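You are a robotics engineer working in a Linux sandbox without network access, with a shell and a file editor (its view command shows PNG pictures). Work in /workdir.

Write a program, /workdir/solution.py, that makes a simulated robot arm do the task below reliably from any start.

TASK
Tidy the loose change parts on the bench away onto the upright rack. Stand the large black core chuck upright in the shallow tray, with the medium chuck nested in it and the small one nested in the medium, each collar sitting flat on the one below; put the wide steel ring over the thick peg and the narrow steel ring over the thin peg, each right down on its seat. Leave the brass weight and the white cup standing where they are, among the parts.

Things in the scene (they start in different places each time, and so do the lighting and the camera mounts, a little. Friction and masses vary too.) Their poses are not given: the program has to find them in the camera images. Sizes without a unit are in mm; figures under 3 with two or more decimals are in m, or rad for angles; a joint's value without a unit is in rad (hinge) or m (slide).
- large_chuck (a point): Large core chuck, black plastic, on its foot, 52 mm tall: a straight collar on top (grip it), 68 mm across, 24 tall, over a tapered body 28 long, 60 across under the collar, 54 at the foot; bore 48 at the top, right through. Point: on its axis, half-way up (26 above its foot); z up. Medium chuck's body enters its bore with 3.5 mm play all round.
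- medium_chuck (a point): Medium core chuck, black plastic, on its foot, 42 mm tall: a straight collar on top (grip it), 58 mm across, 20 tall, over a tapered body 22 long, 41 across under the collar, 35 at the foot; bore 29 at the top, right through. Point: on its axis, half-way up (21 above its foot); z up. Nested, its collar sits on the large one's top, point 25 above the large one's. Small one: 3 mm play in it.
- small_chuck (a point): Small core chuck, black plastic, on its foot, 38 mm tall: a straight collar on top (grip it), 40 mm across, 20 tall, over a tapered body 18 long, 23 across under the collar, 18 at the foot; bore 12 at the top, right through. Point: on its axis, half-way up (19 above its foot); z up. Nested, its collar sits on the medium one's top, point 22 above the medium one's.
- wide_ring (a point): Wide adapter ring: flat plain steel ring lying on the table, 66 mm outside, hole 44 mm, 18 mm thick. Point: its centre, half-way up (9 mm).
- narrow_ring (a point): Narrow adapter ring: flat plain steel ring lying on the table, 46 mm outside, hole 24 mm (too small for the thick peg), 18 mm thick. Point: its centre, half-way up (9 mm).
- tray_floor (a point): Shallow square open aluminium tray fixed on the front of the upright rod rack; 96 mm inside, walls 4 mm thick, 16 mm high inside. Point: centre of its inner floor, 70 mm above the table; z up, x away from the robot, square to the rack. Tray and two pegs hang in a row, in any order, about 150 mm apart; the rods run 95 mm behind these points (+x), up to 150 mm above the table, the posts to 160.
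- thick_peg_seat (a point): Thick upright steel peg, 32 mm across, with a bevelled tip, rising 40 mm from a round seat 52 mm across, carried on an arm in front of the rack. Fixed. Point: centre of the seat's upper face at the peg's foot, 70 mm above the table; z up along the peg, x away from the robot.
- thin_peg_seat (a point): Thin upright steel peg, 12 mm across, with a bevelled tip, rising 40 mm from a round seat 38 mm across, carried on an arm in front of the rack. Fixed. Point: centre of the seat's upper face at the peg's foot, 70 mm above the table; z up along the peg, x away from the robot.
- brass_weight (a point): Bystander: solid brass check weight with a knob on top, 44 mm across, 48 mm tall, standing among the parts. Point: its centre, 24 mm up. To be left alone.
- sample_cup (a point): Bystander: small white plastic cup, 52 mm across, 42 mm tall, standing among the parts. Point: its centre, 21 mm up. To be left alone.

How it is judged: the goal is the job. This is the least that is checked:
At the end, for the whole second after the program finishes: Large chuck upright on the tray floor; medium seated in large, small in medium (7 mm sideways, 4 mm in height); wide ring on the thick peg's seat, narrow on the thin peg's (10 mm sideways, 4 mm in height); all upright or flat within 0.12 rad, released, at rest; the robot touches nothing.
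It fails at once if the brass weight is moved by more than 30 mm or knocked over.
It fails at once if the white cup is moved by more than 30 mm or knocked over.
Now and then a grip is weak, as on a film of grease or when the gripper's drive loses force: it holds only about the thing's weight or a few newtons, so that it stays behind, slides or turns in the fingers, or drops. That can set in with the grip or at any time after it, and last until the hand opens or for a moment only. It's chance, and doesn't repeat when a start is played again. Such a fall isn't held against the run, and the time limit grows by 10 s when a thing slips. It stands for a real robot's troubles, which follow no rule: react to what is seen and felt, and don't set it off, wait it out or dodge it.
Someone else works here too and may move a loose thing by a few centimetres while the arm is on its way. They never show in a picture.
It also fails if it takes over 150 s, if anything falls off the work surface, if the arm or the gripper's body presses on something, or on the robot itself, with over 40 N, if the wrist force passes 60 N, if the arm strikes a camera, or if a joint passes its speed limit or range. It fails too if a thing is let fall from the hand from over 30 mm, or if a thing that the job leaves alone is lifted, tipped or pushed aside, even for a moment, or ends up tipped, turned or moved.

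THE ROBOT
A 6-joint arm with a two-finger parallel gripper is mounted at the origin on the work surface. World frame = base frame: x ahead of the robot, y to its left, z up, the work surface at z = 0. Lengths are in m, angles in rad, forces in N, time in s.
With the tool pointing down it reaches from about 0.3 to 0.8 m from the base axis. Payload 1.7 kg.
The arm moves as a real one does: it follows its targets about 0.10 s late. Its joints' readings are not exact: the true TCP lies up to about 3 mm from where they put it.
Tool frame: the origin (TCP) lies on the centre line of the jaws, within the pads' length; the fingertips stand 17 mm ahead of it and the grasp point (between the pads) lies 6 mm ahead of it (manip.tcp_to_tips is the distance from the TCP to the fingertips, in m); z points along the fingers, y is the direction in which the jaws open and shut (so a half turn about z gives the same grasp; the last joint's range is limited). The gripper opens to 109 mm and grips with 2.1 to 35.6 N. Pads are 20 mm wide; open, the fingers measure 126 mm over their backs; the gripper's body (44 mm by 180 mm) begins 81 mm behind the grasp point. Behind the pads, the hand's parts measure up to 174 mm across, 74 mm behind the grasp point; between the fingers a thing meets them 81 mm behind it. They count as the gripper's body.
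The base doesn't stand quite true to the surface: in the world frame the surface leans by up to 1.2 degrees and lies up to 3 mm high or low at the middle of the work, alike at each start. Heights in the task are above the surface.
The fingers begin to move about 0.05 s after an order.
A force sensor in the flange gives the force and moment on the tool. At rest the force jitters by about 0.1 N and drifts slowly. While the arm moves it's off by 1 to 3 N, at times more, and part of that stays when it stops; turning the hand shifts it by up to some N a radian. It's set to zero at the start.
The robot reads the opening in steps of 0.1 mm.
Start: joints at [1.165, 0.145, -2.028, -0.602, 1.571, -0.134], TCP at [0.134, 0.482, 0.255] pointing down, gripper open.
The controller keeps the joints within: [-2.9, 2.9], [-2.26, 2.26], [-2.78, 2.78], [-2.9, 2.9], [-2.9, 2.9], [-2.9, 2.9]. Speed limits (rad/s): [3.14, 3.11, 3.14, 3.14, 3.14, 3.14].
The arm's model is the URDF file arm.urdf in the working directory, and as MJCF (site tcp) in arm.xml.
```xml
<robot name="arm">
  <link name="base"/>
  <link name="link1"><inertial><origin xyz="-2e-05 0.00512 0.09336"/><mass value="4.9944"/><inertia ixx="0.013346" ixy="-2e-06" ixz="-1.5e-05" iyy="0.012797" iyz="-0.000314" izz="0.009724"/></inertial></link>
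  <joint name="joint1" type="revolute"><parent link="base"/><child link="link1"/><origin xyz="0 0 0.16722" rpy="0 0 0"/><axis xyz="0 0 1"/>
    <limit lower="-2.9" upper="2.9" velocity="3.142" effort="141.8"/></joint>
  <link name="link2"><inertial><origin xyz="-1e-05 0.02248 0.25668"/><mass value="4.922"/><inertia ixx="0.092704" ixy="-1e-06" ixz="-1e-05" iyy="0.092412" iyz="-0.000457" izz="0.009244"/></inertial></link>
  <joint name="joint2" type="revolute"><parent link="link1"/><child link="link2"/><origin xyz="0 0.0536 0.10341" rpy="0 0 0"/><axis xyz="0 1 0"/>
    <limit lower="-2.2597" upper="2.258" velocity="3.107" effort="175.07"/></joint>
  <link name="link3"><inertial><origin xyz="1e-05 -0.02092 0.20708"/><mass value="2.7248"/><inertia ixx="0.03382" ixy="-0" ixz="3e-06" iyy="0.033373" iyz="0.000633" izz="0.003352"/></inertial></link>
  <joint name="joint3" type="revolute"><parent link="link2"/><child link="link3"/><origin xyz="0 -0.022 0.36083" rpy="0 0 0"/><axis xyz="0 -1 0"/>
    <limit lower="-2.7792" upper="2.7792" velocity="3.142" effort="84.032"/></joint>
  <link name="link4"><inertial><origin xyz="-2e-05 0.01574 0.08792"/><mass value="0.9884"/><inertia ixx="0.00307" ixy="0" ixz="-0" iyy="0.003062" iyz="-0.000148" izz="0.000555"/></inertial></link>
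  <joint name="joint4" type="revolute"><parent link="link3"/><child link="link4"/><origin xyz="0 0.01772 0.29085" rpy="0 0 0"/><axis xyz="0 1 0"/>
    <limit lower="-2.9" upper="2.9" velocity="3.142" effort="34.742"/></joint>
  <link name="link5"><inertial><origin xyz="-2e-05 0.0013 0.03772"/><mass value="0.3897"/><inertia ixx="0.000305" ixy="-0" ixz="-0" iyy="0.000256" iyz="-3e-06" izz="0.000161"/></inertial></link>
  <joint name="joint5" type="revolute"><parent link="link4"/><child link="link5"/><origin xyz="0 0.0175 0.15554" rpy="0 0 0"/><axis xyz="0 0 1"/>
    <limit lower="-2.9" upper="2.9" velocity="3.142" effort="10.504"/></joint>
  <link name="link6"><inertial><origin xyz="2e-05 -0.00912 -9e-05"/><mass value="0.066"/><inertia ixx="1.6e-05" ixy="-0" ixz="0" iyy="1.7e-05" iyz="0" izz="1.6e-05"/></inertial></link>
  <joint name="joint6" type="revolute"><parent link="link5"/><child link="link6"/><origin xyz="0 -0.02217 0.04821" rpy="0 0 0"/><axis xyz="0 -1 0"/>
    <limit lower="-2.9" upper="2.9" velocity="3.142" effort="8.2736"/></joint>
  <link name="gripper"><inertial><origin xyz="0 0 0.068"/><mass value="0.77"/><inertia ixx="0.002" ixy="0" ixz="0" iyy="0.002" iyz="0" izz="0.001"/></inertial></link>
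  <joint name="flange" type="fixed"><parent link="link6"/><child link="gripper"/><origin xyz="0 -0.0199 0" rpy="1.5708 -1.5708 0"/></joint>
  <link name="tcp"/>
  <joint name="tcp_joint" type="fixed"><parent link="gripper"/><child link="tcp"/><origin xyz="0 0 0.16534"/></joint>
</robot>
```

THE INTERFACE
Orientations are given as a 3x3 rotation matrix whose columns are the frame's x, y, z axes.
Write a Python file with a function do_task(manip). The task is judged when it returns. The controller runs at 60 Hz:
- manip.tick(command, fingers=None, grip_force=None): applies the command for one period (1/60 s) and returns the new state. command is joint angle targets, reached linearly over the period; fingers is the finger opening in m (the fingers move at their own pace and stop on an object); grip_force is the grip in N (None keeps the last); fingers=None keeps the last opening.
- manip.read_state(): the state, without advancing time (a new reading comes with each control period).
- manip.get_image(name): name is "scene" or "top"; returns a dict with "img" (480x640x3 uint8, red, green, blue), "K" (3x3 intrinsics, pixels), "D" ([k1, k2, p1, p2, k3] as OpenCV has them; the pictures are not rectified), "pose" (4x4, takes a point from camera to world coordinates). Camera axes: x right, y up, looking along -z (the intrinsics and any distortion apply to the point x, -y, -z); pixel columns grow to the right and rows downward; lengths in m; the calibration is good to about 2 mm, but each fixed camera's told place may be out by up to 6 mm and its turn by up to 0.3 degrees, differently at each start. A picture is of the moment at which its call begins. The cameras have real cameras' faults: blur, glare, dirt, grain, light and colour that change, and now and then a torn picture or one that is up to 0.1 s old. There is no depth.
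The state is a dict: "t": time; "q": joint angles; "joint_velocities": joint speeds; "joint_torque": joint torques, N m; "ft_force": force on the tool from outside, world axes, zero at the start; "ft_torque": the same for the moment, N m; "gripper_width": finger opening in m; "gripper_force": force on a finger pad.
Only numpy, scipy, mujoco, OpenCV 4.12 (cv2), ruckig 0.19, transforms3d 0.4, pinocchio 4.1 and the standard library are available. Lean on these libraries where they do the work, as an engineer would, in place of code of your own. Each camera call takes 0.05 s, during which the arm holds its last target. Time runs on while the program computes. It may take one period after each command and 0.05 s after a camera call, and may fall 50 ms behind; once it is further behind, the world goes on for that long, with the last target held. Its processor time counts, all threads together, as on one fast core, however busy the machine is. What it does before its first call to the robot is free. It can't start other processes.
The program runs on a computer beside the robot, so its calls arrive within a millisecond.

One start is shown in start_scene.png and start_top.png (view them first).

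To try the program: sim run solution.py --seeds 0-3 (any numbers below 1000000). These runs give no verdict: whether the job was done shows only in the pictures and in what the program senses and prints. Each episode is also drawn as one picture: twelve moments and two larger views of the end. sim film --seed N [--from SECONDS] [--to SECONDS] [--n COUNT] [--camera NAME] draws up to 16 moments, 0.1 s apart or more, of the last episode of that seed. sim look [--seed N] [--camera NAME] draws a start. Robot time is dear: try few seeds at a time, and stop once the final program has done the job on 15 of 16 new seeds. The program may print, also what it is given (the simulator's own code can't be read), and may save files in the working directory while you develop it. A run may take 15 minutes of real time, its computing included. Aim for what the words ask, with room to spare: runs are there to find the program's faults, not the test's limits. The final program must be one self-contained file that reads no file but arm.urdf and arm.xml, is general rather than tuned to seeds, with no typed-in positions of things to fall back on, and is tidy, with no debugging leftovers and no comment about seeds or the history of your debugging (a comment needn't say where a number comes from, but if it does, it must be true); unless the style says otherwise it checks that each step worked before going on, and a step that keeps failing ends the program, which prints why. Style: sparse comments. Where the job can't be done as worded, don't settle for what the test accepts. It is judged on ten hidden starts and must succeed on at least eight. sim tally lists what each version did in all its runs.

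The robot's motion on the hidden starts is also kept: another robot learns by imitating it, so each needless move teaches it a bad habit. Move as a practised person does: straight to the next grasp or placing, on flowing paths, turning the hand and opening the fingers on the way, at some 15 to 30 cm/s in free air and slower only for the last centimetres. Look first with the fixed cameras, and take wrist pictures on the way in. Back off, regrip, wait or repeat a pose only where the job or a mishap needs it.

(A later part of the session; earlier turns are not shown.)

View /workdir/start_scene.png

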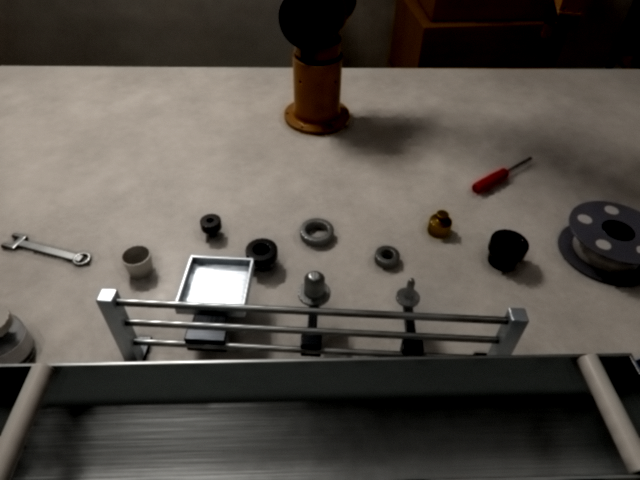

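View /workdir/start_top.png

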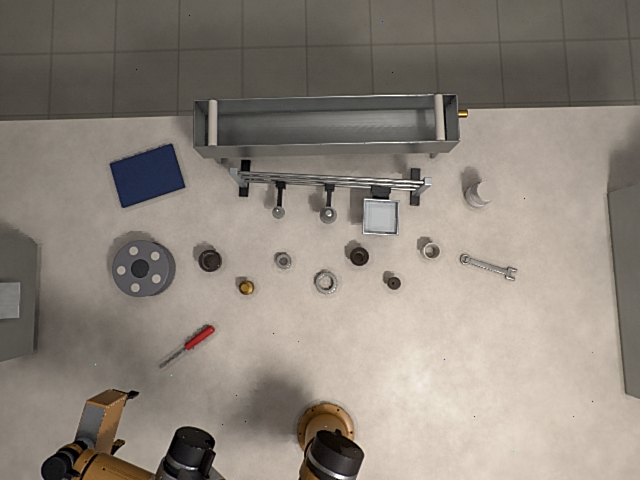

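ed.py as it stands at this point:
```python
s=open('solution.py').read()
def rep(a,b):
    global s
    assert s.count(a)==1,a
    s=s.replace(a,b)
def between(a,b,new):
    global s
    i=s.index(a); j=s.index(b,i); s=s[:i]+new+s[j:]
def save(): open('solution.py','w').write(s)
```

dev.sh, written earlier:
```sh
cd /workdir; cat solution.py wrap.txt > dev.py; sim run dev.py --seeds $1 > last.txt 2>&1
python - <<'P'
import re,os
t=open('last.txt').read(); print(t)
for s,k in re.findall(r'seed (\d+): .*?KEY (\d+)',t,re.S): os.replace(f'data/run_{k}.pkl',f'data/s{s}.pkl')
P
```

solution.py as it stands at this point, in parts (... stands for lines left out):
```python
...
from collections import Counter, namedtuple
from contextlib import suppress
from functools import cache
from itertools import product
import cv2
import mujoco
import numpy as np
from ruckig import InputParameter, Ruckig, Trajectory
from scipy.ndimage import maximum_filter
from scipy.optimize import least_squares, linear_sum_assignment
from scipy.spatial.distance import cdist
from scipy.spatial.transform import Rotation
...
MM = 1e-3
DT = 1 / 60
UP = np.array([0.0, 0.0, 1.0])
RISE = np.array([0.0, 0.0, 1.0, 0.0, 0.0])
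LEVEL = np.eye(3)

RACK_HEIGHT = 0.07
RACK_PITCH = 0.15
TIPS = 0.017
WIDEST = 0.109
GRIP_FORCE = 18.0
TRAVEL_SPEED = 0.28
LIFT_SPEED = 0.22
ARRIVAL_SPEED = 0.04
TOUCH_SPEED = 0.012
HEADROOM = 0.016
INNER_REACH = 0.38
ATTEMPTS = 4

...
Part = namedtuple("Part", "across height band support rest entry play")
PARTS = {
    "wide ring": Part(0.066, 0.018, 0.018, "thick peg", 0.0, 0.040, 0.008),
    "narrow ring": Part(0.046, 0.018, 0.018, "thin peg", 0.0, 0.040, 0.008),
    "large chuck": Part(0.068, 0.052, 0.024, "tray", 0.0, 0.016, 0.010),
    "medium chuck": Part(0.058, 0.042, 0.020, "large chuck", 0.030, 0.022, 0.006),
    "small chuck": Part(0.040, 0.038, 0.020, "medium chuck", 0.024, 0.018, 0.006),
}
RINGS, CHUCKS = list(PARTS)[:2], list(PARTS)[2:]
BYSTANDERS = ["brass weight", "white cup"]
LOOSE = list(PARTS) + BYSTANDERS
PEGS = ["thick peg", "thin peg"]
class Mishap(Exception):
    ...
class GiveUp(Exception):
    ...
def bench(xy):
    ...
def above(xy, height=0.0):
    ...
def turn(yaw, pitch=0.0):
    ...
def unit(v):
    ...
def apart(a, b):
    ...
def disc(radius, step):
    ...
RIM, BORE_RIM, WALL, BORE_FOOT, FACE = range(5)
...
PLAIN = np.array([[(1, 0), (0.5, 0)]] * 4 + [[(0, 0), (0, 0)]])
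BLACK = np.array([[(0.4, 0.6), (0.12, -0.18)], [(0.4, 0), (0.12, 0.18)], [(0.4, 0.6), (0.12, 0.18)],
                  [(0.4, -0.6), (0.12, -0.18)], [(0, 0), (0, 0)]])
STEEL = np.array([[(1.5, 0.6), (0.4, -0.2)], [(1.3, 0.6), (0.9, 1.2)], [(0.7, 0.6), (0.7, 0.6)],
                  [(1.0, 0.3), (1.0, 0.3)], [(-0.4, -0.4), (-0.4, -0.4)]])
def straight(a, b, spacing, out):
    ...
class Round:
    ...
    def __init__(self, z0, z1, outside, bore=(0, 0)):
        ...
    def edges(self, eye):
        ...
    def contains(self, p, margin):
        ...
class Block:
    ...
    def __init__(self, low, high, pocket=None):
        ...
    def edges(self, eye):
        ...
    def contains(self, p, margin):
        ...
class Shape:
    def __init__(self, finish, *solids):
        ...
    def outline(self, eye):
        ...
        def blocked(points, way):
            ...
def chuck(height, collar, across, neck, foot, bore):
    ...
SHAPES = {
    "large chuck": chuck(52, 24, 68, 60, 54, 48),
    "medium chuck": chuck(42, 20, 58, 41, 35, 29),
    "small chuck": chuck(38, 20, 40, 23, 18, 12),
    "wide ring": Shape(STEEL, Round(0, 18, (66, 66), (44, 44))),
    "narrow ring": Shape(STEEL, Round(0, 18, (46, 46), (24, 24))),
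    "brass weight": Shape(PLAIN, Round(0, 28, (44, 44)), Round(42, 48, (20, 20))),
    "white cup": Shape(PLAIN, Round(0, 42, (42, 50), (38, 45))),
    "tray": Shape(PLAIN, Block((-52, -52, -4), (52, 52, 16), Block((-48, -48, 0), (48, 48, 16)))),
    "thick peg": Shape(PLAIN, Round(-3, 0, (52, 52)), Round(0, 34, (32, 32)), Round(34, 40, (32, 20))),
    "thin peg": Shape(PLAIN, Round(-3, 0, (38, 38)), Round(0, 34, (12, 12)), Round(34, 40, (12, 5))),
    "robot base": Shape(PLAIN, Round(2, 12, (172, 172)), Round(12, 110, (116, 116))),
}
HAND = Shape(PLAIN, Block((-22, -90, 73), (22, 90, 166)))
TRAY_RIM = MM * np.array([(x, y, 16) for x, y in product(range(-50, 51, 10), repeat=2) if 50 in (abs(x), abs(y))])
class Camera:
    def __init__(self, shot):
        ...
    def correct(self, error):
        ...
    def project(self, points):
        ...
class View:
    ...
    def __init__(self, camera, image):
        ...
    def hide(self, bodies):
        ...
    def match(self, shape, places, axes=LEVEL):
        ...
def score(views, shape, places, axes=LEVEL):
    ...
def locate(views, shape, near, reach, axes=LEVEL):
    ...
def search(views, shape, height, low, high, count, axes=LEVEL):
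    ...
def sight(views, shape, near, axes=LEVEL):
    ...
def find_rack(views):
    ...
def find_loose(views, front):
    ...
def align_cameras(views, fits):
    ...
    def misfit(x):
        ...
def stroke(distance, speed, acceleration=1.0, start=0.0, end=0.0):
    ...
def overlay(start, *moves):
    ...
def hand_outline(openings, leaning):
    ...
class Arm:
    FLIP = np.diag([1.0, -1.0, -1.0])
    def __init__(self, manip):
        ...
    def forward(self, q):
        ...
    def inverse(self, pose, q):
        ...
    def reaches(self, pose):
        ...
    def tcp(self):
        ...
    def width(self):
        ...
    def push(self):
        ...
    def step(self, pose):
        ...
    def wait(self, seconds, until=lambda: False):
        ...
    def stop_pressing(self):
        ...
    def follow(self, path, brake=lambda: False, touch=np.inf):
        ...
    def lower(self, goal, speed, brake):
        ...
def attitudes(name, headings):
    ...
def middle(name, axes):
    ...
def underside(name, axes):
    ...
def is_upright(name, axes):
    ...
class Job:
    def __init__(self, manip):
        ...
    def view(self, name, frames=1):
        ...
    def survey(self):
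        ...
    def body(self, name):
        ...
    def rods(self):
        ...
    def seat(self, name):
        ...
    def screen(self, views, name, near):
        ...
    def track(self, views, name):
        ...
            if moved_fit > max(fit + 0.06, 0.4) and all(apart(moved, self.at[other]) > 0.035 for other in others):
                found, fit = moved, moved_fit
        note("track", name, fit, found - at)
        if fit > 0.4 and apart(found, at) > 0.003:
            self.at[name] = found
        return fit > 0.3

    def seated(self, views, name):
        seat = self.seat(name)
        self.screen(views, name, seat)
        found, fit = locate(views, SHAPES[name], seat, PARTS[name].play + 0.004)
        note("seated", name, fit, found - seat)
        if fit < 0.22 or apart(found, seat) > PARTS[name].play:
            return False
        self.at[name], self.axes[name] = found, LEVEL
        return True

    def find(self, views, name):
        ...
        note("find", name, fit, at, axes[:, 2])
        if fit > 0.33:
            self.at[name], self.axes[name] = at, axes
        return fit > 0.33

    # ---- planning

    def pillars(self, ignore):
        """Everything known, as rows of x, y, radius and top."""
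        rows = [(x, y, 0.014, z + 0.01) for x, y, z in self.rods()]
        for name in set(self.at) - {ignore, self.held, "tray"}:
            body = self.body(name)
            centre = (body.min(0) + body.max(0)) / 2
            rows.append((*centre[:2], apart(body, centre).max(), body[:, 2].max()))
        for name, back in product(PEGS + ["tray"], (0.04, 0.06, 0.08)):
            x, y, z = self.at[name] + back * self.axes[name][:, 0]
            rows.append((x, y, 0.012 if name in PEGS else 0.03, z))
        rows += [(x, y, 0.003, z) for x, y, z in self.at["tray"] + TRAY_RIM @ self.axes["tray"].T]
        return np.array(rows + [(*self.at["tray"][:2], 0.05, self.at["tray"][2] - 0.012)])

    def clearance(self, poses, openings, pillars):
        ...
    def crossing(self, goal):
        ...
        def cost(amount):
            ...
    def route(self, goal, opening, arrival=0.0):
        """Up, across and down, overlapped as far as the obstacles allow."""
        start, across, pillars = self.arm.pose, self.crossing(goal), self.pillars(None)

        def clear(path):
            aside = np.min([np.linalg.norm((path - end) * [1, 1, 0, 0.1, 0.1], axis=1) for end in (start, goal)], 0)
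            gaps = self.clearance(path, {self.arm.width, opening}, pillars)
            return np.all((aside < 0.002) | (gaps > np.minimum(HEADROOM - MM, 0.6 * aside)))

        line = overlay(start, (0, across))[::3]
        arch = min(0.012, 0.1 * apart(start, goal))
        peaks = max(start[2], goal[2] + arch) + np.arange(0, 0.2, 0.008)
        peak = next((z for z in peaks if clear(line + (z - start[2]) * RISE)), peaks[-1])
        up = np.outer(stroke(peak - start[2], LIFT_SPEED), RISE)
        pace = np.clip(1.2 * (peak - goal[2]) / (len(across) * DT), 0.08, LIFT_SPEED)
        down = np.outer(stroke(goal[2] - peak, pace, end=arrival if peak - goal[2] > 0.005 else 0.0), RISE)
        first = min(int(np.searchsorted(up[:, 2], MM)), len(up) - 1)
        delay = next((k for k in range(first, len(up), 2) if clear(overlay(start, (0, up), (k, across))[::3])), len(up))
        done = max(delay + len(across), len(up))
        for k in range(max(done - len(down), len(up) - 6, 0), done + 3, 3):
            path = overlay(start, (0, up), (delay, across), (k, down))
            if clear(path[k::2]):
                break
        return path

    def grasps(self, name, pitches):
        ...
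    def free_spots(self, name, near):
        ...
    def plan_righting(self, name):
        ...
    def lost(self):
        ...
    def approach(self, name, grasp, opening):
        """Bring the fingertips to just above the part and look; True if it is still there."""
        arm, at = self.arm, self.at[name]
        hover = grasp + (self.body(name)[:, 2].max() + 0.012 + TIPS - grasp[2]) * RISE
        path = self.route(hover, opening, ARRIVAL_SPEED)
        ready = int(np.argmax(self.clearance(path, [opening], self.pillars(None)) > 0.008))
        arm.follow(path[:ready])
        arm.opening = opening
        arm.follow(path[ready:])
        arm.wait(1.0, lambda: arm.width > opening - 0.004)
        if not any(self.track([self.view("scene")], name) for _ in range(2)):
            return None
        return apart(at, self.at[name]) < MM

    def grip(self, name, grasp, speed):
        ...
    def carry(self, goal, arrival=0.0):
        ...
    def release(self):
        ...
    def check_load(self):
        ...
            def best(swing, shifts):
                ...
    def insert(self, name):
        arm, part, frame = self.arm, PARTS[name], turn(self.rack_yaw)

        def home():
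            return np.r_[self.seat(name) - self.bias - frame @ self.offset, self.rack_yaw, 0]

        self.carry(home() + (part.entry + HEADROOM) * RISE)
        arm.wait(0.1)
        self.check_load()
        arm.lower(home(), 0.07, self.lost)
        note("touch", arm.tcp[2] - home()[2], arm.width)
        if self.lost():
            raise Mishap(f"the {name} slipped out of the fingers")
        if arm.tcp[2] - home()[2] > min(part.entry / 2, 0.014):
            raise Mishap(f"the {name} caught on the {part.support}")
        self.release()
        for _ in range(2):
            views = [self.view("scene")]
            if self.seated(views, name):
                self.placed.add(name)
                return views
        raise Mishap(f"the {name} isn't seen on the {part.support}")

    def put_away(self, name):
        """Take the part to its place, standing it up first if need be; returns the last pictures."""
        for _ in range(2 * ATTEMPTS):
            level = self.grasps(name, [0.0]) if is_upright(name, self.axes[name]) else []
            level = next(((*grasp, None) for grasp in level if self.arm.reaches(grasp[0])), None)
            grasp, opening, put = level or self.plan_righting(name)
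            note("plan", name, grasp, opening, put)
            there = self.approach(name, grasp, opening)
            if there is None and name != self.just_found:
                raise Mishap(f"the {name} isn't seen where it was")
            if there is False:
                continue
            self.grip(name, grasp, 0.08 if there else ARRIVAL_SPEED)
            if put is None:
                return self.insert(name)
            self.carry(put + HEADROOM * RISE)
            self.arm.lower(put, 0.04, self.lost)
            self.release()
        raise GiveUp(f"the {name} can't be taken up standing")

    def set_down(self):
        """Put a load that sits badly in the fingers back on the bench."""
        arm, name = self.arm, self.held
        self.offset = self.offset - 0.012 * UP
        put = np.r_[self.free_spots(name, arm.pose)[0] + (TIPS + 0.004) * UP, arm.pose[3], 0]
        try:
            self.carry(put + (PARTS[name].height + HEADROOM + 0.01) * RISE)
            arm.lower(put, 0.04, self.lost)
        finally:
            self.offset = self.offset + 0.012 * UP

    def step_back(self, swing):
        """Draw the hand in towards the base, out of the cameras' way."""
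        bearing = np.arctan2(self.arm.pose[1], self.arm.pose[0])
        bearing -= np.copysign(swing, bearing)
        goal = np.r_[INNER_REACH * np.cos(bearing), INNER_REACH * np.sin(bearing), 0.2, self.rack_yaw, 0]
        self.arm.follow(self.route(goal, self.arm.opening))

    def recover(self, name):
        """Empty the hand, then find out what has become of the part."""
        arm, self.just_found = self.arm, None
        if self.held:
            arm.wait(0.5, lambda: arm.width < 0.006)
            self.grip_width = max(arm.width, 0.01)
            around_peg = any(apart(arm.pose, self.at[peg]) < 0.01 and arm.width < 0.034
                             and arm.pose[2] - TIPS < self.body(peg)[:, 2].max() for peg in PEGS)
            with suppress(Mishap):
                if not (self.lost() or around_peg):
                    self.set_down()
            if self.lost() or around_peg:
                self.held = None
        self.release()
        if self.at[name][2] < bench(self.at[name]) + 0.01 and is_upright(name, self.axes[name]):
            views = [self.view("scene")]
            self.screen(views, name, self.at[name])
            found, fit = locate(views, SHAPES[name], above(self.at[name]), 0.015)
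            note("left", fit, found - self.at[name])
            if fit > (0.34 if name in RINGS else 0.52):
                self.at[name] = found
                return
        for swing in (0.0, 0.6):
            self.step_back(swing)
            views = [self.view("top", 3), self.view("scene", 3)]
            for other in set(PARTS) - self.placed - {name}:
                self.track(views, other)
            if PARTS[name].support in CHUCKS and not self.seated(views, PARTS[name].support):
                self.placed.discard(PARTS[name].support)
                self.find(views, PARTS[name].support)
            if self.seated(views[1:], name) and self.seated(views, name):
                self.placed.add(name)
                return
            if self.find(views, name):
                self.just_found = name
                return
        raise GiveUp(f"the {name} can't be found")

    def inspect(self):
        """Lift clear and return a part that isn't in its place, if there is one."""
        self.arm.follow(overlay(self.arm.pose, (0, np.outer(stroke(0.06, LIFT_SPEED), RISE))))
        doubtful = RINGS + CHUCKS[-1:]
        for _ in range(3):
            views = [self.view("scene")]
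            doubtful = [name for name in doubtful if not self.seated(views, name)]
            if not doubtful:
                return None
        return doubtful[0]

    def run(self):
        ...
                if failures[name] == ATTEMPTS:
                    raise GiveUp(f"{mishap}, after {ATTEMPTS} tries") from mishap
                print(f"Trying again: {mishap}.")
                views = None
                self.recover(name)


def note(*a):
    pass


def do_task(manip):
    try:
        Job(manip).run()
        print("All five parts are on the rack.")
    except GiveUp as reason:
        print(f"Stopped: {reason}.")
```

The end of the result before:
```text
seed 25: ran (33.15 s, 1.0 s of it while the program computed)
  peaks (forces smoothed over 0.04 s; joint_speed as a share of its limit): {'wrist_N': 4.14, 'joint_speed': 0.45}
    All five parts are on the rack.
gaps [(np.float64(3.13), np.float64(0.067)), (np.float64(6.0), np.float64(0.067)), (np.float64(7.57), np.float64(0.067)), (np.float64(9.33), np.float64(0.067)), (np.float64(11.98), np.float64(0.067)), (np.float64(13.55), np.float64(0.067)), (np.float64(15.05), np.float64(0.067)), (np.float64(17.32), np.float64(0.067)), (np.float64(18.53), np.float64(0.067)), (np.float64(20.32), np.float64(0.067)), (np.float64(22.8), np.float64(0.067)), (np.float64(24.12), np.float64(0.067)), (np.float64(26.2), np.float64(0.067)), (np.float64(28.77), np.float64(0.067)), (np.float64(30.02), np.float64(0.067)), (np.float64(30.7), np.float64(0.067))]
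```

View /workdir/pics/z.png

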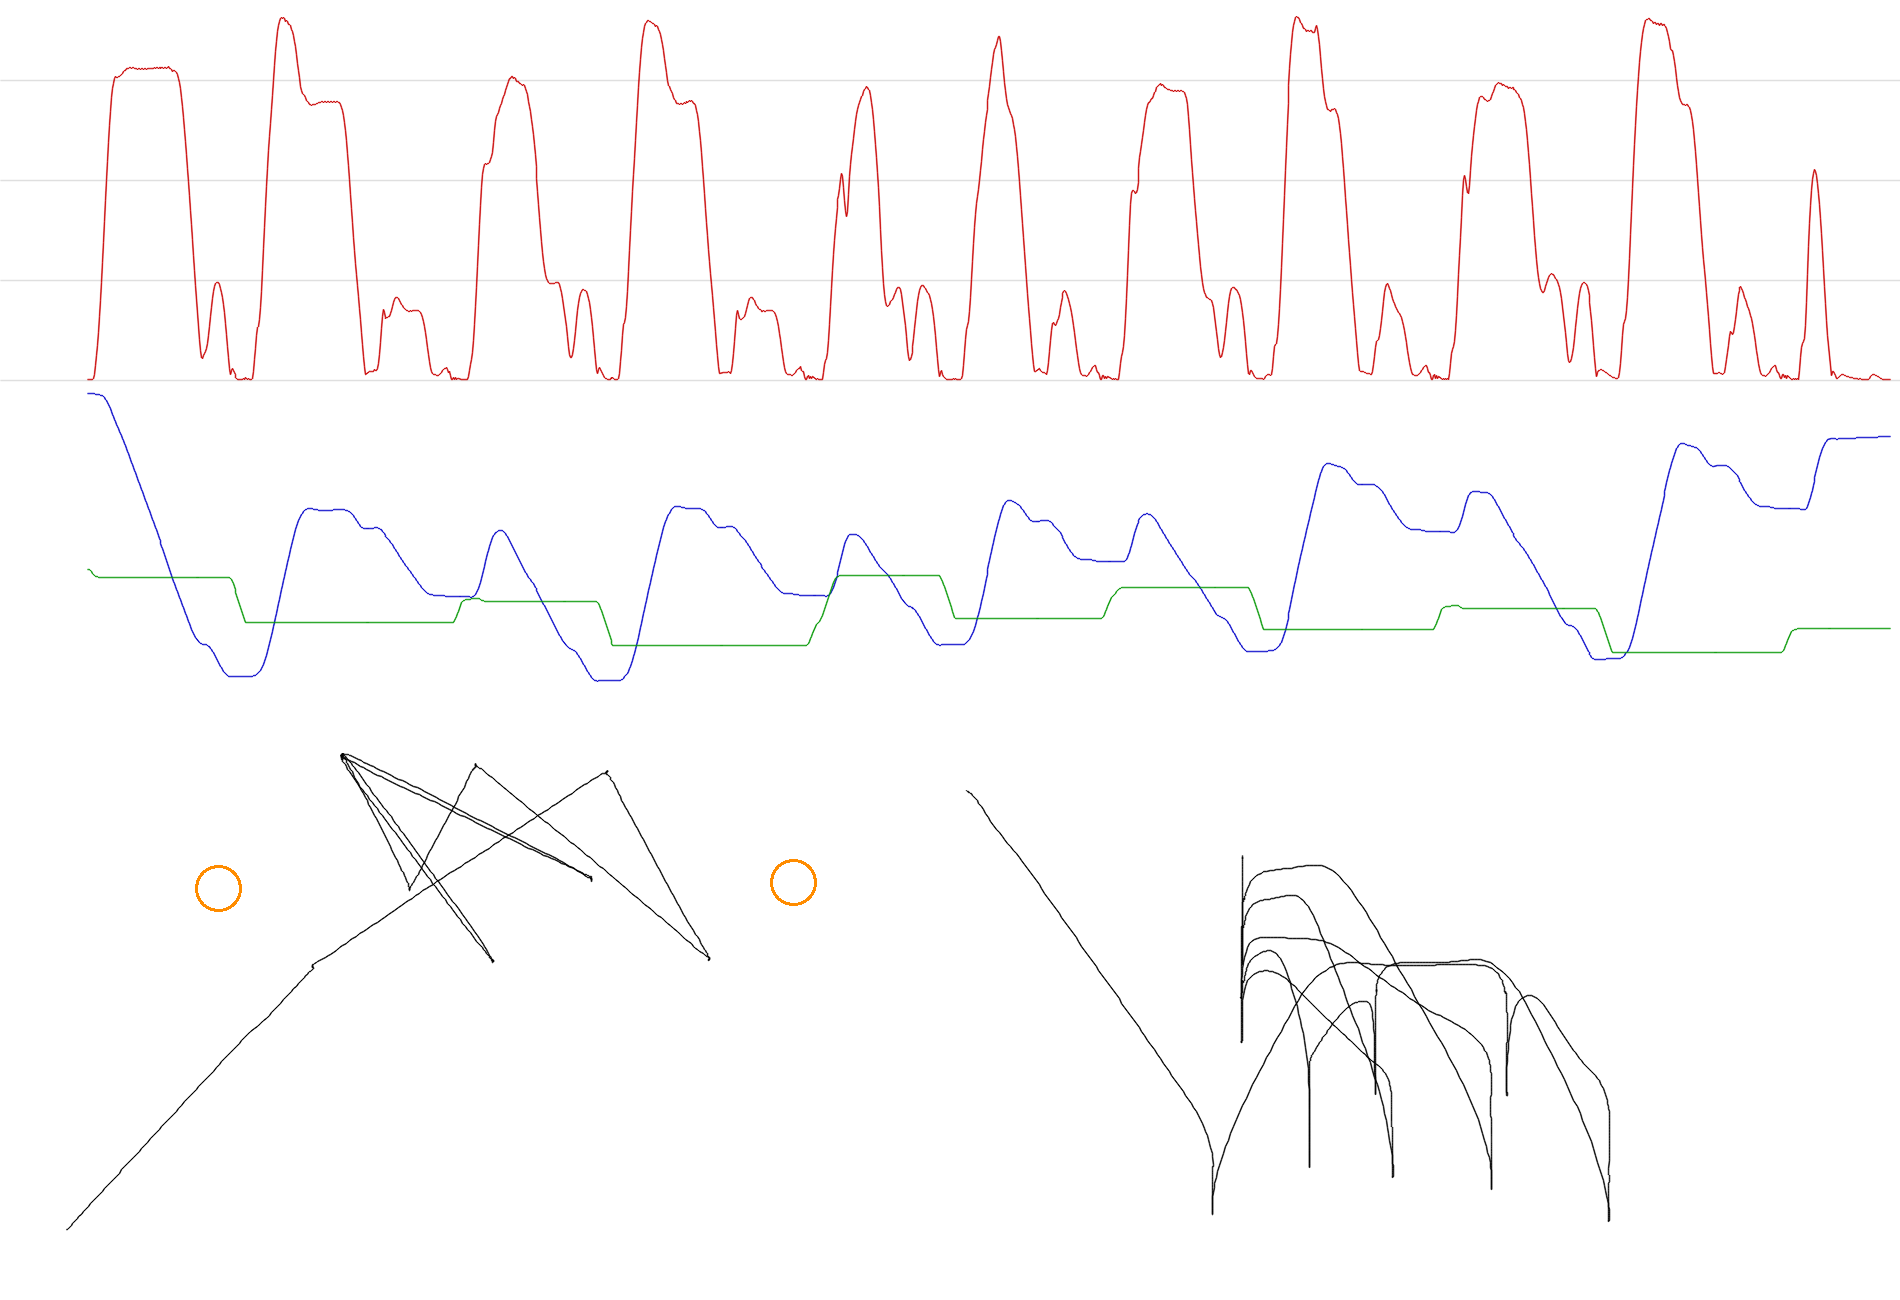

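```bash
cd /workdir; python - <<'E'
from ed import *
rep("TRAVEL_SPEED = 0.28\nLIFT_SPEED = 0.22","TRAVEL_SPEED = 0.245\nLIFT_SPEED = 0.18")
rep('''    def pillars(self, ignore):
        """Everything known, as rows of x, y, radius and top."""''','''    def pillars(self, ignore=None, slack=0.0):
        """Everything known, as rows of x, y, radius and top; slack widens the parts someone may have moved."""''')
rep("            rows.append((*centre[:2], apart(body, centre).max(), body[:, 2].max()))","            loose = name in PARTS and name not in self.placed\n            rows.append((*centre[:2], apart(body, centre).max() + slack * loose, body[:, 2].max()))")
rep("self.crossing(goal), self.pillars(None)","self.crossing(goal), self.pillars(slack=0.025)")
rep("self.pillars(None))","self.pillars())")
rep("def seated(self, views, name):","def seated(self, views, name, enough=0.22):")
rep("if fit < 0.22 or","if fit < enough or")
between("        for swing in (0.0, 0.6):","    def inspect",'''        support = PARTS[name].support
        for swing in (0.0, 0.6):
            self.step_back(swing)
            views = [self.view("top", 3), self.view("scene", 3)]
            for other in set(PARTS) - self.placed - {name}:
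                self.track(views, other)
            if not self.seated(views, name, 0.3) and self.find(views, name):
                self.just_found = name
            elif self.seated(views, name):
                self.placed.add(name)
                return
            else:
                continue
            if support in CHUCKS and not self.seated(views, support):
                self.placed.discard(support)
                self.find(views, support)
            return
        raise GiveUp(f"the {name} can't be found")

''')
rep('"""Bring the fingertips to just above the part and look; True if it is still there."""','"""Come to just above the part and look: True if it is there, False if it has moved, None if unseen."""')
rep("    def set_down(self):","    def set_down(self):")
rep("        self.offset = self.offset - 0.012 * UP\n        put","        sag = 0.012 * UP\n        self.offset = self.offset - sag\n        put")
rep("self.offset = self.offset + 0.012 * UP","self.offset = self.offset + sag")
rep("""    def recover(self, name):
        \"\"\"Empty the hand, then find out what has become of the part.\"\"\"
        arm, self.just_found = self.arm, None
""","""    def empty_hand(self):
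        arm = self.arm
""")
rep("""        self.release()
        if self.at[name][2] <""","""        self.release()

    def recover(self, name):
        \"\"\"Let go safely, then find out what has become of the part.\"\"\"
        self.empty_hand()
        self.just_found = None
        if self.at[name][2] <""")
save()
import re
open('notes_version.py','w').write(s)
s=re.sub(r'(?m)^ +note\(.*\n','',s).replace("def note(*a):\n    pass\n\n\n","")
open('solution.py','w').write(s)
E
sed -i 's/cat solution.py/cat notes_version.py/' dev.sh; awk 'length>120{print FILENAME": "FNR": "length}' solution.py; wc -l solution.py; sed -n '1,60p;355,1000p' solution.py
```

```text
solution.py: 434: 123
solution.py: 739: 123
961 solution.py
"""Put three nesting chucks and two rings away on the rack.

Things are found by matching their projected outlines to the edges in the two fixed cameras.
A thing's position is the centre of its foot. A hand pose is (x, y, z, yaw, pitch) of the TCP.
"""
from collections import Counter, namedtuple
from contextlib import suppress
from functools import cache
from itertools import product

import cv2
import mujoco
import numpy as np
from ruckig import InputParameter, Ruckig, Trajectory
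from scipy.ndimage import maximum_filter
from scipy.optimize import least_squares, linear_sum_assignment
from scipy.spatial.distance import cdist
from scipy.spatial.transform import Rotation

cv2.setNumThreads(1)

MM = 1e-3
DT = 1 / 60
UP = np.array([0.0, 0.0, 1.0])
RISE = np.array([0.0, 0.0, 1.0, 0.0, 0.0])
LEVEL = np.eye(3)

RACK_HEIGHT = 0.07
RACK_PITCH = 0.15
TIPS = 0.017
WIDEST = 0.109
GRIP_FORCE = 18.0
TRAVEL_SPEED = 0.28
LIFT_SPEED = 0.22
ARRIVAL_SPEED = 0.04
TOUCH_SPEED = 0.012
HEADROOM = 0.016
INNER_REACH = 0.38
ATTEMPTS = 4

# band: height of the straight part at the top; rest: its foot above its support's foot;
# entry: length of the way in; play: how far off centre it may be seen once there.
Part = namedtuple("Part", "across height band support rest entry play")
PARTS = {
    "wide ring": Part(0.066, 0.018, 0.018, "thick peg", 0.0, 0.040, 0.008),
    "narrow ring": Part(0.046, 0.018, 0.018, "thin peg", 0.0, 0.040, 0.008),
    "large chuck": Part(0.068, 0.052, 0.024, "tray", 0.0, 0.016, 0.010),
    "medium chuck": Part(0.058, 0.042, 0.020, "large chuck", 0.030, 0.022, 0.006),
    "small chuck": Part(0.040, 0.038, 0.020, "medium chuck", 0.024, 0.018, 0.006),
}
RINGS, CHUCKS = list(PARTS)[:2], list(PARTS)[2:]
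BYSTANDERS = ["brass weight", "white cup"]
LOOSE = list(PARTS) + BYSTANDERS
PEGS = ["thick peg", "thin peg"]


class Mishap(Exception):
    """A step went wrong and may be tried again."""


            view.camera.correct(error)
            errors.append((view.camera.project(places) - seen).ravel() / 0.5)
        return np.concatenate(errors)

    start = np.r_[np.zeros(12), np.ravel([fit[1][:2] for fit in fits.values()])]
    best = least_squares(misfit, start, loss="soft_l1", x_scale=0.003, ftol=1e-4).x
    misfit(best)
    return dict(zip(fits, above(best[12:].reshape(-1, 2), heights)))


# ---------------------------------------------------------------- motion

def stroke(distance, speed, acceleration=1.0, start=0.0, end=0.0):
    """Distance covered after each period of a jerk-limited move."""
    if abs(distance) < 1e-5:
        return np.array([distance])
    limits, profile = InputParameter(1), Trajectory(1)
    limits.current_velocity, limits.target_position, limits.target_velocity = [start], [abs(distance)], [end]
    limits.max_velocity, limits.max_acceleration, limits.max_jerk = [speed], [acceleration], [8 * acceleration]
    Ruckig(1).calculate(limits, profile)
    times = np.linspace(0, profile.duration, int(np.ceil(profile.duration / DT)) + 1)[1:]
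    return np.sign(distance) * np.array([profile.at_time(t)[0][0] for t in times])


def overlay(start, *moves):
    """Sum of moves, each given as (first period, offsets)."""
    ticks = np.arange(max(first + len(offsets) for first, offsets in moves))
    path = np.tile(start, (len(ticks), 1))
    for first, offsets in moves:
        path[first:] += offsets[np.minimum(ticks[:len(ticks) - first], len(offsets) - 1)]
    return path


def hand_outline(openings, leaning):
    """Points on the hand's underside, in a frame with z up, and the radius around each."""
    points = [(x, side * (opening / 2 + 0.004), z, 0.005) for opening in openings
              for side, x, z in product((-1, 1), (-0.006, 0.006), (-TIPS, 0.01, 0.04) if leaning else (-TIPS,))]
    rows = [(0.012, 0.068)] + [(0.022, z) for z in np.linspace(0.075, 0.165, 4) if leaning]
    points += [(side * x, y, z, 0.016) for (x, z), side, y in product(rows, (-1, 1), np.linspace(-0.08, 0.08, 6))]
    return np.array(points)


class Arm:
    FLIP = np.diag([1.0, -1.0, -1.0])

    def __init__(self, manip):
        self.manip = manip
        self.model = mujoco.MjModel.from_xml_path("arm.xml")
        self.data = mujoco.MjData(self.model)
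        self.state = manip.read_state()
        self.q = np.array(self.state["q"])
        position, axes = self.forward(self.q)
        self.pose = np.r_[position, np.arctan2(axes[1, 0], axes[0, 0]), 0.0]
        self.opening = WIDEST
        self.pushes = [self.state["ft_force"][2]]

    def forward(self, q):
        self.data.qpos[:] = q
        mujoco.mj_kinematics(self.model, self.data)
        return self.data.site_xpos[0].copy(), self.data.site_xmat[0].reshape(3, 3).copy()

    def inverse(self, pose, q):
        goal, jacobian = turn(*pose[3:]) @ self.FLIP, np.zeros((6, 6))
        for _ in range(20):
            position, axes = self.forward(q)
            error = np.r_[pose[:3] - position, cv2.Rodrigues(goal @ axes.T)[0].ravel()]
            if np.abs(error).max() < 2e-5:
                break
            mujoco.mj_comPos(self.model, self.data)
            mujoco.mj_jacSite(self.model, self.data, jacobian[:3], jacobian[3:], 0)
            q = q + np.linalg.solve(jacobian, error)
        return q

    def reaches(self, pose):
        """Whether the pose is within the joint limits, with the forearm well above the bench."""
        q = self.q
        for between in np.linspace(self.pose, pose, 12)[1:]:
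            q = self.inverse(between + 0.5 * np.linalg.norm((between - pose)[:2]) * RISE, q)
        error = np.linalg.norm(self.forward(q)[0] - pose[:3])
        return error < MM and np.all(abs(q) < self.model.jnt_range[:, 1] - 0.08) and self.data.body("link4").xpos[2] > 0.14

    @property
    def tcp(self):
        return self.forward(self.state["q"])[0]

    @property
    def width(self):
        return self.state["gripper_width"]

    @property
    def push(self):
        """Recent rise of the upward force, which leaves out the sensor's drift."""
        return self.pushes[-1] - np.median(self.pushes[-30:])

    def step(self, pose):
        q = self.inverse(pose, self.q)
        if np.any(np.abs(q) > self.model.jnt_range[:, 1] - 0.01) or np.abs(q - self.q).max() > 2.8 * DT:
            raise GiveUp("the move is beyond the arm's joint limits")
        self.pose, self.q = np.array(pose), q
        self.state = self.manip.tick(q, fingers=self.opening, grip_force=GRIP_FORCE)
        self.pushes.append(self.state["ft_force"][2])

    def wait(self, seconds, until=lambda: False):
        for _ in range(round(seconds / DT)):
            if until():
                return
            self.step(self.pose)

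    def stop_pressing(self):
        """Take the target back up to where the lagging arm has got to."""
        self.step(self.pose + np.clip(self.tcp[2] - self.pose[2], 0, 0.006) * RISE)

    def follow(self, path, brake=lambda: False, touch=np.inf):
        """Run along a path; True if it ended early on the brake condition or on a push from below."""
        for k, pose in enumerate(path):
            self.step(pose)
            if self.push > touch:
                self.stop_pressing()
                return True
            if brake():
                for at in k + np.cumsum(np.linspace(1, 0, 14)[1:]):
                    self.step([np.interp(at, np.arange(len(path)), column) for column in path.T])
                return True
        return False

    def lower(self, goal, speed, brake):
        """Come down on the goal, creeping for the last millimetres until the load touches."""
        way = stroke(goal[2] + 0.0025 - self.pose[2], speed, 0.6, end=TOUCH_SPEED)
        way = np.r_[way, way[-1] - np.arange(0, 0.005, TOUCH_SPEED * DT)[1:]]
        sideways = (goal - self.pose) * (1 - RISE) * (1 - np.cos(np.linspace(0, np.pi, 14)[1:, None])) / 2
        if not self.follow(overlay(self.pose, (0, sideways), (0, np.outer(way, RISE))), brake, touch=3.0):
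            self.stop_pressing()


# ---------------------------------------------------------------- the job

def attitudes(name, headings):
    """The ways a part can come to rest."""
    standing = [LEVEL, turn(0.0, np.pi)] if name in CHUCKS else [LEVEL]
    return standing + [turn(heading, np.pi / 2) for heading in headings]


def middle(name, axes):
    return axes[:, 2] * PARTS[name].height / 2


def underside(name, axes):
    return (SHAPES[name].points @ axes[2]).min()


def is_upright(name, axes):
    return axes[2, 2] > 0.9 or name in RINGS and axes[2, 2] < -0.9


class Job:
    def __init__(self, manip):
        self.manip, self.arm = manip, Arm(manip)
        self.cameras, self.at, self.axes, self.placed = {}, {}, {}, set()
        self.rack_yaw, self.just_found = 0.0, None
        self.bias = np.zeros(3)  # where the hand is seen, less where the joints put it
        self.held, self.grip_width = None, 0.0
        self.offset, self.tilt = np.zeros(3), LEVEL  # the load's foot and axes in the hand's z-up frame

    # ---- looking

    def view(self, name, frames=1):
        shots = [self.manip.get_image(name) for _ in range(frames)]
        if name not in self.cameras:
            self.cameras[name] = Camera(shots[0])
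        image = shots[0]["img"] if frames == 1 else np.median([shot["img"] for shot in shots], 0)
        return View(self.cameras[name], image)

    def survey(self):
        for _ in range(ATTEMPTS):
            views = [self.view("top", 3), self.view("scene", 3)]
            fits, yaw = find_rack(views)
            fits.update(find_loose(views, fits["tray"][1][0] - 0.06))
            unclear = [name for name, fit in fits.items() if fit[0] < 0.25]
            if not unclear:
                break
        else:
            raise GiveUp("can't make out the " + ", ".join(unclear))
        self.at = align_cameras(views, fits)
        row = self.at["thick peg"] - self.at["thin peg"]
        self.rack_yaw = -np.arctan(row[0] / row[1])
        self.axes = {name: turn(self.rack_yaw) for name in self.at}
        for name, at in self.at.items():
            self.screen(views, name, at)
            self.at[name] = locate(views, SHAPES[name], at, 0.014 if name in RINGS else 0.006, self.axes[name])[0]

    def body(self, name):
        return self.at[name] + SHAPES[name].points @ self.axes[name].T

    def rods(self):
        along = turn(self.rack_yaw)
        centre = np.mean([self.at[name] for name in PEGS + ["tray"]], 0) + 0.095 * along[:, 0]
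        return above(centre + np.outer(np.linspace(-0.32, 0.32, 33), along[:, 1]), 0.15)

    def seat(self, name):
        return self.at[PARTS[name].support] + PARTS[name].rest * UP

    def screen(self, views, name, near):
        """Mask whatever stands between the cameras and a thing near this place."""
        arm, ends = self.arm, self.rods()[[0, -1]]
        finger = np.array(list(product((-0.01, 0.01), arm.width / 2 + np.array([0.002, 0.009]), (-TIPS, 0.07))))
        always = [arm.tcp + points @ turn(*arm.pose[3:]).T for points in (HAND.points, finger, finger * [1, -1, 1])]
        always.append(np.vstack([ends + 0.008 * UP, ends - 0.008 * UP]))
        for view in views:
            eye = view.camera.eye
            view.hide(always + [self.body(other) for other, at in self.at.items()
                                if other != name and (apart(at, near) > 0.04 or at[2] > near[2] + 0.05)
                                and np.linalg.norm(eye - at) < np.linalg.norm(eye - near)])

    def track(self, views, name):
        """Whether a loose part is seen where it was or nearby; its place is updated if it has moved."""
        shape, at, axes = SHAPES[name], self.at[name], self.axes[name]
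        self.screen(views, name, at)
        found, fit = locate(views, shape, at, 0.003, axes)
        if fit < 0.55:
            moved, moved_fit = locate(views, shape, at, 0.06, axes)
            others = [other for other in LOOSE if other != name and other not in self.placed]
            if moved_fit > max(fit + 0.06, 0.4) and all(apart(moved, self.at[other]) > 0.035 for other in others):
                found, fit = moved, moved_fit
        if fit > 0.4 and apart(found, at) > 0.003:
            self.at[name] = found
        return fit > 0.3

    def seated(self, views, name):
        seat = self.seat(name)
        self.screen(views, name, seat)
        found, fit = locate(views, SHAPES[name], seat, PARTS[name].play + 0.004)
        if fit < 0.22 or apart(found, seat) > PARTS[name].play:
            return False
        self.at[name], self.axes[name] = found, LEVEL
        return True

    def find(self, views, name):
        """Look for a part lying any way up on the bench or in the tray."""
        shape, tray = SHAPES[name], self.at["tray"]
        areas = [(0.0, (0.3, -0.45), (tray[0] + 0.07, 0.45))]
        if name == "large chuck" or "large chuck" not in self.placed:
            areas.append((RACK_HEIGHT, tray[:2] - 0.05, tray[:2] + 0.05))
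        spots = []
        for floor, low, high in areas:
            views[0].hide([self.body(other) for other in self.at if other != name and not (floor and other == "tray")])
            for axes in attitudes(name, np.radians([0, 45, 90, 135])):
                for at in search(views[:1], shape, floor - underside(name, axes), low, high, 3, axes):
                    self.screen(views[1:], name, at)
                    spots.append((locate(views, shape, at, 0.006, axes)[1], floor, at + middle(name, axes)))
        fits = []
        for _, floor, centre in sorted(spots, key=lambda spot: -spot[0])[:3]:
            self.screen(views, name, above(centre, floor))
            for axes in attitudes(name, np.radians(np.arange(0, 360, 7.5))):
                near = above(centre - middle(name, axes), floor - underside(name, axes))
                fits.append((*locate(views, shape, near, 0.012, axes), axes))
        at, fit, axes = max(fits, key=lambda found: found[1])
        if fit > 0.33:
            self.at[name], self.axes[name] = at, axes
        return fit > 0.33

    # ---- planning

    def pillars(self, ignore):
        """Everything known, as rows of x, y, radius and top."""
        rows = [(x, y, 0.014, z + 0.01) for x, y, z in self.rods()]
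        for name in set(self.at) - {ignore, self.held, "tray"}:
            body = self.body(name)
            centre = (body.min(0) + body.max(0)) / 2
            rows.append((*centre[:2], apart(body, centre).max(), body[:, 2].max()))
        for name, back in product(PEGS + ["tray"], (0.04, 0.06, 0.08)):
            x, y, z = self.at[name] + back * self.axes[name][:, 0]
            rows.append((x, y, 0.012 if name in PEGS else 0.03, z))
        rows += [(x, y, 0.003, z) for x, y, z in self.at["tray"] + TRAY_RIM @ self.axes["tray"].T]
        return np.array(rows + [(*self.at["tray"][:2], 0.05, self.at["tray"][2] - 0.012)])

    def clearance(self, poses, openings, pillars):
        """Least gap at each pose between the pillars and the hand with its load."""
< truncated lines 341-378 >
...np.all((aside < 0.002) | (gaps > np.minimum(HEADROOM - MM, 0.6 * aside)))

        line = overlay(start, (0, across))[::3]
        arch = min(0.012, 0.1 * apart(start, goal))
        peaks = max(start[2], goal[2] + arch) + np.arange(0, 0.2, 0.008)
        peak = next((z for z in peaks if clear(line + (z - start[2]) * RISE)), peaks[-1])
        up = np.outer(stroke(peak - start[2], LIFT_SPEED), RISE)
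        pace = np.clip(1.2 * (peak - goal[2]) / (len(across) * DT), 0.08, LIFT_SPEED)
        down = np.outer(stroke(goal[2] - peak, pace, end=arrival if peak - goal[2] > 0.005 else 0.0), RISE)
        first = min(int(np.searchsorted(up[:, 2], MM)), len(up) - 1)
        delay = next((k for k in range(first, len(up), 2) if clear(overlay(start, (0, up), (k, across))[::3])), len(up))
        done = max(delay + len(across), len(up))
        for k in range(max(done - len(down), len(up) - 6, 0), done + 3, 3):
            path = overlay(start, (0, up), (delay, across), (k, down))
            if clear(path[k::2]):
                break
        return path

    def grasps(self, name, pitches):
        """Hand poses with room for the fingers, and their openings, best first."""
        part, at, axes = PARTS[name], self.at[name], self.axes[name]
        if abs(axes[2, 2]) > 0.9:
            yaws = self.rack_yaw + np.radians(np.arange(-90, 91, 15))
        else:
            yaws = [np.arctan(axes[1, 2] / (axes[0, 2] + 1e-9))]
        floor = at[2] + underside(name, axes)
        centre = at - self.bias + axes[:, 2] * (part.height - part.band / 2)
        if is_upright(name, axes):
            floor += part.height - part.band
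        poses = []
        for yaw, pitch in product(yaws, pitches):
            # The pads reach 11 mm past their centre, which is 6 mm ahead of the TCP.
            z = max(centre[2], floor + 0.0045 + 0.011 * np.cos(pitch) + 0.01 * abs(np.sin(pitch)))
            poses.append(np.r_[np.r_[centre[:2], z] + 0.006 * turn(yaw, pitch)[:, 2], yaw, pitch])
        poses, pillars, found = np.array(poses), self.pillars(name), []
        for spare in (0.036, 0.02, 0.01):
            opening = min(part.across + spare, WIDEST)
            gaps = self.clearance(poses, [opening], pillars)
            merit = np.minimum(gaps, 0.012) + 0.15 * spare - 0.004 * abs(poses[:, 3] - self.rack_yaw)
            found += [(value, pose, opening) for value, pose, gap in zip(merit, poses, gaps) if gap > 0.002]
        return [grasp[1:] for grasp in sorted(found, key=lambda grasp: -grasp[0])]

    def free_spots(self, name, near):
        """Places well in front of the rack with room all round, nearest first."""
        spots = above(np.array(list(product((0.4, 0.42, 0.44), np.arange(-0.26, 0.27, 0.02)))))
        pillars = self.pillars(name)
        room = (cdist(spots[:, :2], pillars[:, :2]) - pillars[:, 2]).min(1)
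        return spots[np.argsort(apart(spots, near) + 10 * np.maximum(0.085 - room, 0))]

    def plan_righting(self, name):
        """A grasp, and a pose to set the part down in that leaves it as near upright as can be."""
        arm, slants = self.arm, np.radians([0, 45, -45])
        pillars, plans = self.pillars(name), []
        for grasp, opening in self.grasps(name, slants):
            frame = turn(*grasp[3:])
            for yaw, pitch in product(np.radians([0, 45, -45, 90, -90]), slants):
                axes = turn(yaw, pitch) @ frame.T @ self.axes[name]
                if 0.1 < abs(axes[2, 2]) < 0.9:
                    continue
                # A lying part is best left pointing along the bench, where the hand can lean either way.
                cost = 0 if is_upright(name, axes) else 10 + 3 * abs(axes[0, 2]) + 10 * abs(axes[2, 2])
                cost += 0.3 * (abs(yaw - grasp[3]) + abs(pitch - grasp[4])) + len(plans) * 1e-4
                plans.append((cost, grasp, opening, yaw, pitch, axes))
        spots = self.free_spots(name, self.at[name])[:24:3]
        reachable = cache(lambda pose: arm.reaches(np.array(pose)))
        for _, grasp, opening, yaw, pitch, axes in sorted(plans, key=lambda plan: plan[0]):
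            if not reachable(tuple(grasp)):
                continue
            foot = turn(yaw, pitch) @ turn(*grasp[3:]).T @ (self.at[name] - grasp[:3])
            depth = min(foot[2] + underside(name, axes), -TIPS * np.cos(pitch) - 0.01 * abs(np.sin(pitch)) - 0.002)
            puts = np.array([np.r_[(spot - foot - middle(name, axes))[:2], spot[2] - depth, yaw, pitch] for spot in spots])
            for put in puts[self.clearance(puts, [PARTS[name].across + 0.02], pillars) > 0.01][:2]:
                if reachable(tuple(put)):
                    return grasp, opening, put
        raise GiveUp(f"the {name} lies where the hand can't get at it")

    # ---- handling

    def lost(self):
        return self.arm.width < 0.8 * self.grip_width

    def approach(self, name, grasp, opening):
        """Bring the fingertips to just above the part and look; True if it is still there."""
        arm, at = self.arm, self.at[name]
        hover = grasp + (self.body(name)[:, 2].max() + 0.012 + TIPS - grasp[2]) * RISE
        path = self.route(hover, opening, ARRIVAL_SPEED)
        ready = int(np.argmax(self.clearance(path, [opening], self.pillars(None)) > 0.008))
        arm.follow(path[:ready])
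        arm.opening = opening
        arm.follow(path[ready:])
        arm.wait(1.0, lambda: arm.width > opening - 0.004)
        if not any(self.track([self.view("scene")], name) for _ in range(2)):
            return None
        return apart(at, self.at[name]) < MM

    def grip(self, name, grasp, speed):
        arm = self.arm
        way = stroke(grasp[2] - arm.pose[2], speed, start=ARRIVAL_SPEED)
        if arm.follow(overlay(arm.pose, (0, np.outer(way, RISE))), touch=5.0):
            raise Mishap(f"a finger met something on the way down to the {name}")
        arm.opening = 0.0
        arm.wait(1.2, lambda: arm.state["gripper_force"] > 0.7 * GRIP_FORCE
                 or arm.width < PARTS[name].across - 0.005)
        if abs(arm.width - PARTS[name].across) > 0.004:
            raise Mishap(f"the jaws missed the {name}")
        frame = turn(*grasp[3:])
        self.held, self.grip_width, self.tilt = name, arm.width, frame.T @ self.axes[name]
        self.offset = frame.T @ (self.at[name] - self.bias - arm.tcp) * [1, 0, 1]

    def carry(self, goal, arrival=0.0):
        if self.arm.follow(self.route(goal, self.arm.width, arrival), self.lost):
            raise Mishap(f"the {self.held} slipped out of the fingers")

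    def release(self):
        arm, name, frame = self.arm, self.held, turn(*self.arm.pose[3:])
        if name:
            self.at[name], self.axes[name] = arm.tcp + self.bias + frame @ self.offset, frame @ self.tilt
            if is_upright(name, self.axes[name]):
                self.at[name], self.axes[name] = self.at[name] + underside(name, self.axes[name]) * UP, LEVEL
        self.held, arm.opening = None, min(max(arm.width + 0.02, 0.04), WIDEST)
        arm.wait(0.5, lambda: arm.width > arm.opening - 0.012)

    def check_load(self):
        """See where the hand is and how the load sits in its fingers."""
        arm, name, shape = self.arm, self.held, SHAPES[self.held]
        frame = turn(*arm.pose[3:])
        for _ in range(2):
            views, tcp = [self.view("scene")], arm.tcp
            hand, hand_fit = locate(views, HAND, tcp, 0.007, frame)
            if hand_fit > 0.35:
                self.bias[1] = hand[1] - tcp[1]
            pivot = tcp + self.bias - 0.008 * UP
            expected = tcp + self.bias + frame @ self.offset
            self.screen(views, name, expected)

            def best(swing, shifts):
                axes = frame @ turn(0.0, swing)
                foot = pivot + axes @ frame.T @ (expected - pivot)
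                scores = score(views, shape, foot + shifts, axes)
                return scores.max(), swing, shifts[np.argmax(scores)]

            fit, _, shift = best(0.0, np.outer(np.arange(-0.004, 0.0041, 0.0005), frame[:, 0]))
            # From this camera a slide down looks like a shift outwards, and is the likelier of the two.
            steps = np.arange(0, 0.016, MM)[:, None]
            slips = [best(0.0, np.vstack([-steps * UP, -steps * frame[:, 0]]))]
            slips += [best(swing, -steps * UP) for swing in np.radians([15, -15, 30, -30, 50, -50])]
            slip_fit, swing, slide = max(slips, key=lambda slip: slip[0] - 0.05 * bool(slip[1]))
            if slip_fit < fit + (0.16 if swing else 0.07):
                self.offset = self.offset + frame.T @ shift / 2
                return
        if swing:
            raise Mishap(f"the {name} has turned in the fingers")
        self.offset = self.offset + frame.T @ slide

    def insert(self, name):
        arm, part, frame = self.arm, PARTS[name], turn(self.rack_yaw)

        def home():
            return np.r_[self.seat(name) - self.bias - frame @ self.offset, self.rack_yaw, 0]

        self.carry(home() + (part.entry + HEADROOM) * RISE)
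        arm.wait(0.1)
        self.check_load()
        arm.lower(home(), 0.07, self.lost)
        if self.lost():
            raise Mishap(f"the {name} slipped out of the fingers")
        if arm.tcp[2] - home()[2] > min(part.entry / 2, 0.014):
            raise Mishap(f"the {name} caught on the {part.support}")
        self.release()
        for _ in range(2):
            views = [self.view("scene")]
            if self.seated(views, name):
                self.placed.add(name)
                return views
        raise Mishap(f"the {name} isn't seen on the {part.support}")

    def put_away(self, name):
        """Take the part to its place, standing it up first if need be; returns the last pictures."""
        for _ in range(2 * ATTEMPTS):
            level = self.grasps(name, [0.0]) if is_upright(name, self.axes[name]) else []
            level = next(((*grasp, None) for grasp in level if self.arm.reaches(grasp[0])), None)
            grasp, opening, put = level or self.plan_righting(name)
            there = self.approach(name, grasp, opening)
            if there is None and name != self.just_found:
                raise Mishap(f"the {name} isn't seen where it was")
            if there is False:
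                continue
            self.grip(name, grasp, 0.08 if there else ARRIVAL_SPEED)
            if put is None:
                return self.insert(name)
            self.carry(put + HEADROOM * RISE)
            self.arm.lower(put, 0.04, self.lost)
            self.release()
        raise GiveUp(f"the {name} can't be taken up standing")

    def set_down(self):
        """Put a load that sits badly in the fingers back on the bench."""
        arm, name = self.arm, self.held
        self.offset = self.offset - 0.012 * UP
        put = np.r_[self.free_spots(name, arm.pose)[0] + (TIPS + 0.004) * UP, arm.pose[3], 0]
        try:
            self.carry(put + (PARTS[name].height + HEADROOM + 0.01) * RISE)
            arm.lower(put, 0.04, self.lost)
        finally:
            self.offset = self.offset + 0.012 * UP

    def step_back(self, swing):
        """Draw the hand in towards the base, out of the cameras' way."""
        bearing = np.arctan2(self.arm.pose[1], self.arm.pose[0])
        bearing -= np.copysign(swing, bearing)
        goal = np.r_[INNER_REACH * np.cos(bearing), INNER_REACH * np.sin(bearing), 0.2, self.rack_yaw, 0]
        self.arm.follow(self.route(goal, self.arm.opening))

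    def recover(self, name):
        """Empty the hand, then find out what has become of the part."""
        arm, self.just_found = self.arm, None
        if self.held:
            arm.wait(0.5, lambda: arm.width < 0.006)
            self.grip_width = max(arm.width, 0.01)
            around_peg = any(apart(arm.pose, self.at[peg]) < 0.01 and arm.width < 0.034
                             and arm.pose[2] - TIPS < self.body(peg)[:, 2].max() for peg in PEGS)
            with suppress(Mishap):
                if not (self.lost() or around_peg):
                    self.set_down()
            if self.lost() or around_peg:
                self.held = None
        self.release()
        if self.at[name][2] < bench(self.at[name]) + 0.01 and is_upright(name, self.axes[name]):
            views = [self.view("scene")]
            self.screen(views, name, self.at[name])
            found, fit = locate(views, SHAPES[name], above(self.at[name]), 0.015)
            if fit > (0.34 if name in RINGS else 0.52):
                self.at[name] = found
                return
        for swing in (0.0, 0.6):
            self.step_back(swing)
            views = [self.view("top", 3), self.view("scene", 3)]
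            for other in set(PARTS) - self.placed - {name}:
                self.track(views, other)
            if PARTS[name].support in CHUCKS and not self.seated(views, PARTS[name].support):
                self.placed.discard(PARTS[name].support)
                self.find(views, PARTS[name].support)
            if self.seated(views[1:], name) and self.seated(views, name):
                self.placed.add(name)
                return
            if self.find(views, name):
                self.just_found = name
                return
        raise GiveUp(f"the {name} can't be found")

    def inspect(self):
        """Lift clear and return a part that isn't in its place, if there is one."""
        self.arm.follow(overlay(self.arm.pose, (0, np.outer(stroke(0.06, LIFT_SPEED), RISE))))
        doubtful = RINGS + CHUCKS[-1:]
        for _ in range(3):
            views = [self.view("scene")]
            doubtful = [name for name in doubtful if not self.seated(views, name)]
            if not doubtful:
                return None
        return doubtful[0]

    def run(self):
        self.survey()
        # Rings go first, as the stack of chucks hides part of the bench.
        order = sorted(RINGS, key=lambda name: apart(self.at[name], self.arm.pose)) + CHUCKS
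        failures, views = Counter(), None
        while True:
            name = next((name for name in order if name not in self.placed), None)
            try:
                if name is None:
                    name = self.inspect()
                    if name is None:
                        return
                    self.placed.discard(name)
                    raise Mishap(f"the {name} isn't in its place")
                if views:
                    self.track(views, name)
                views = self.put_away(name)
            except Mishap as mishap:
                failures[name] += 1
                if failures[name] == ATTEMPTS:
                    raise GiveUp(f"{mishap}, after {ATTEMPTS} tries") from mishap
                print(f"Trying again: {mishap}.")
                views = None
                self.recover(name)


def do_task(manip):
    try:
        Job(manip).run()
        print("All five parts are on the rack.")
    except GiveUp as reason:
        print(f"Stopped: {reason}.")
```

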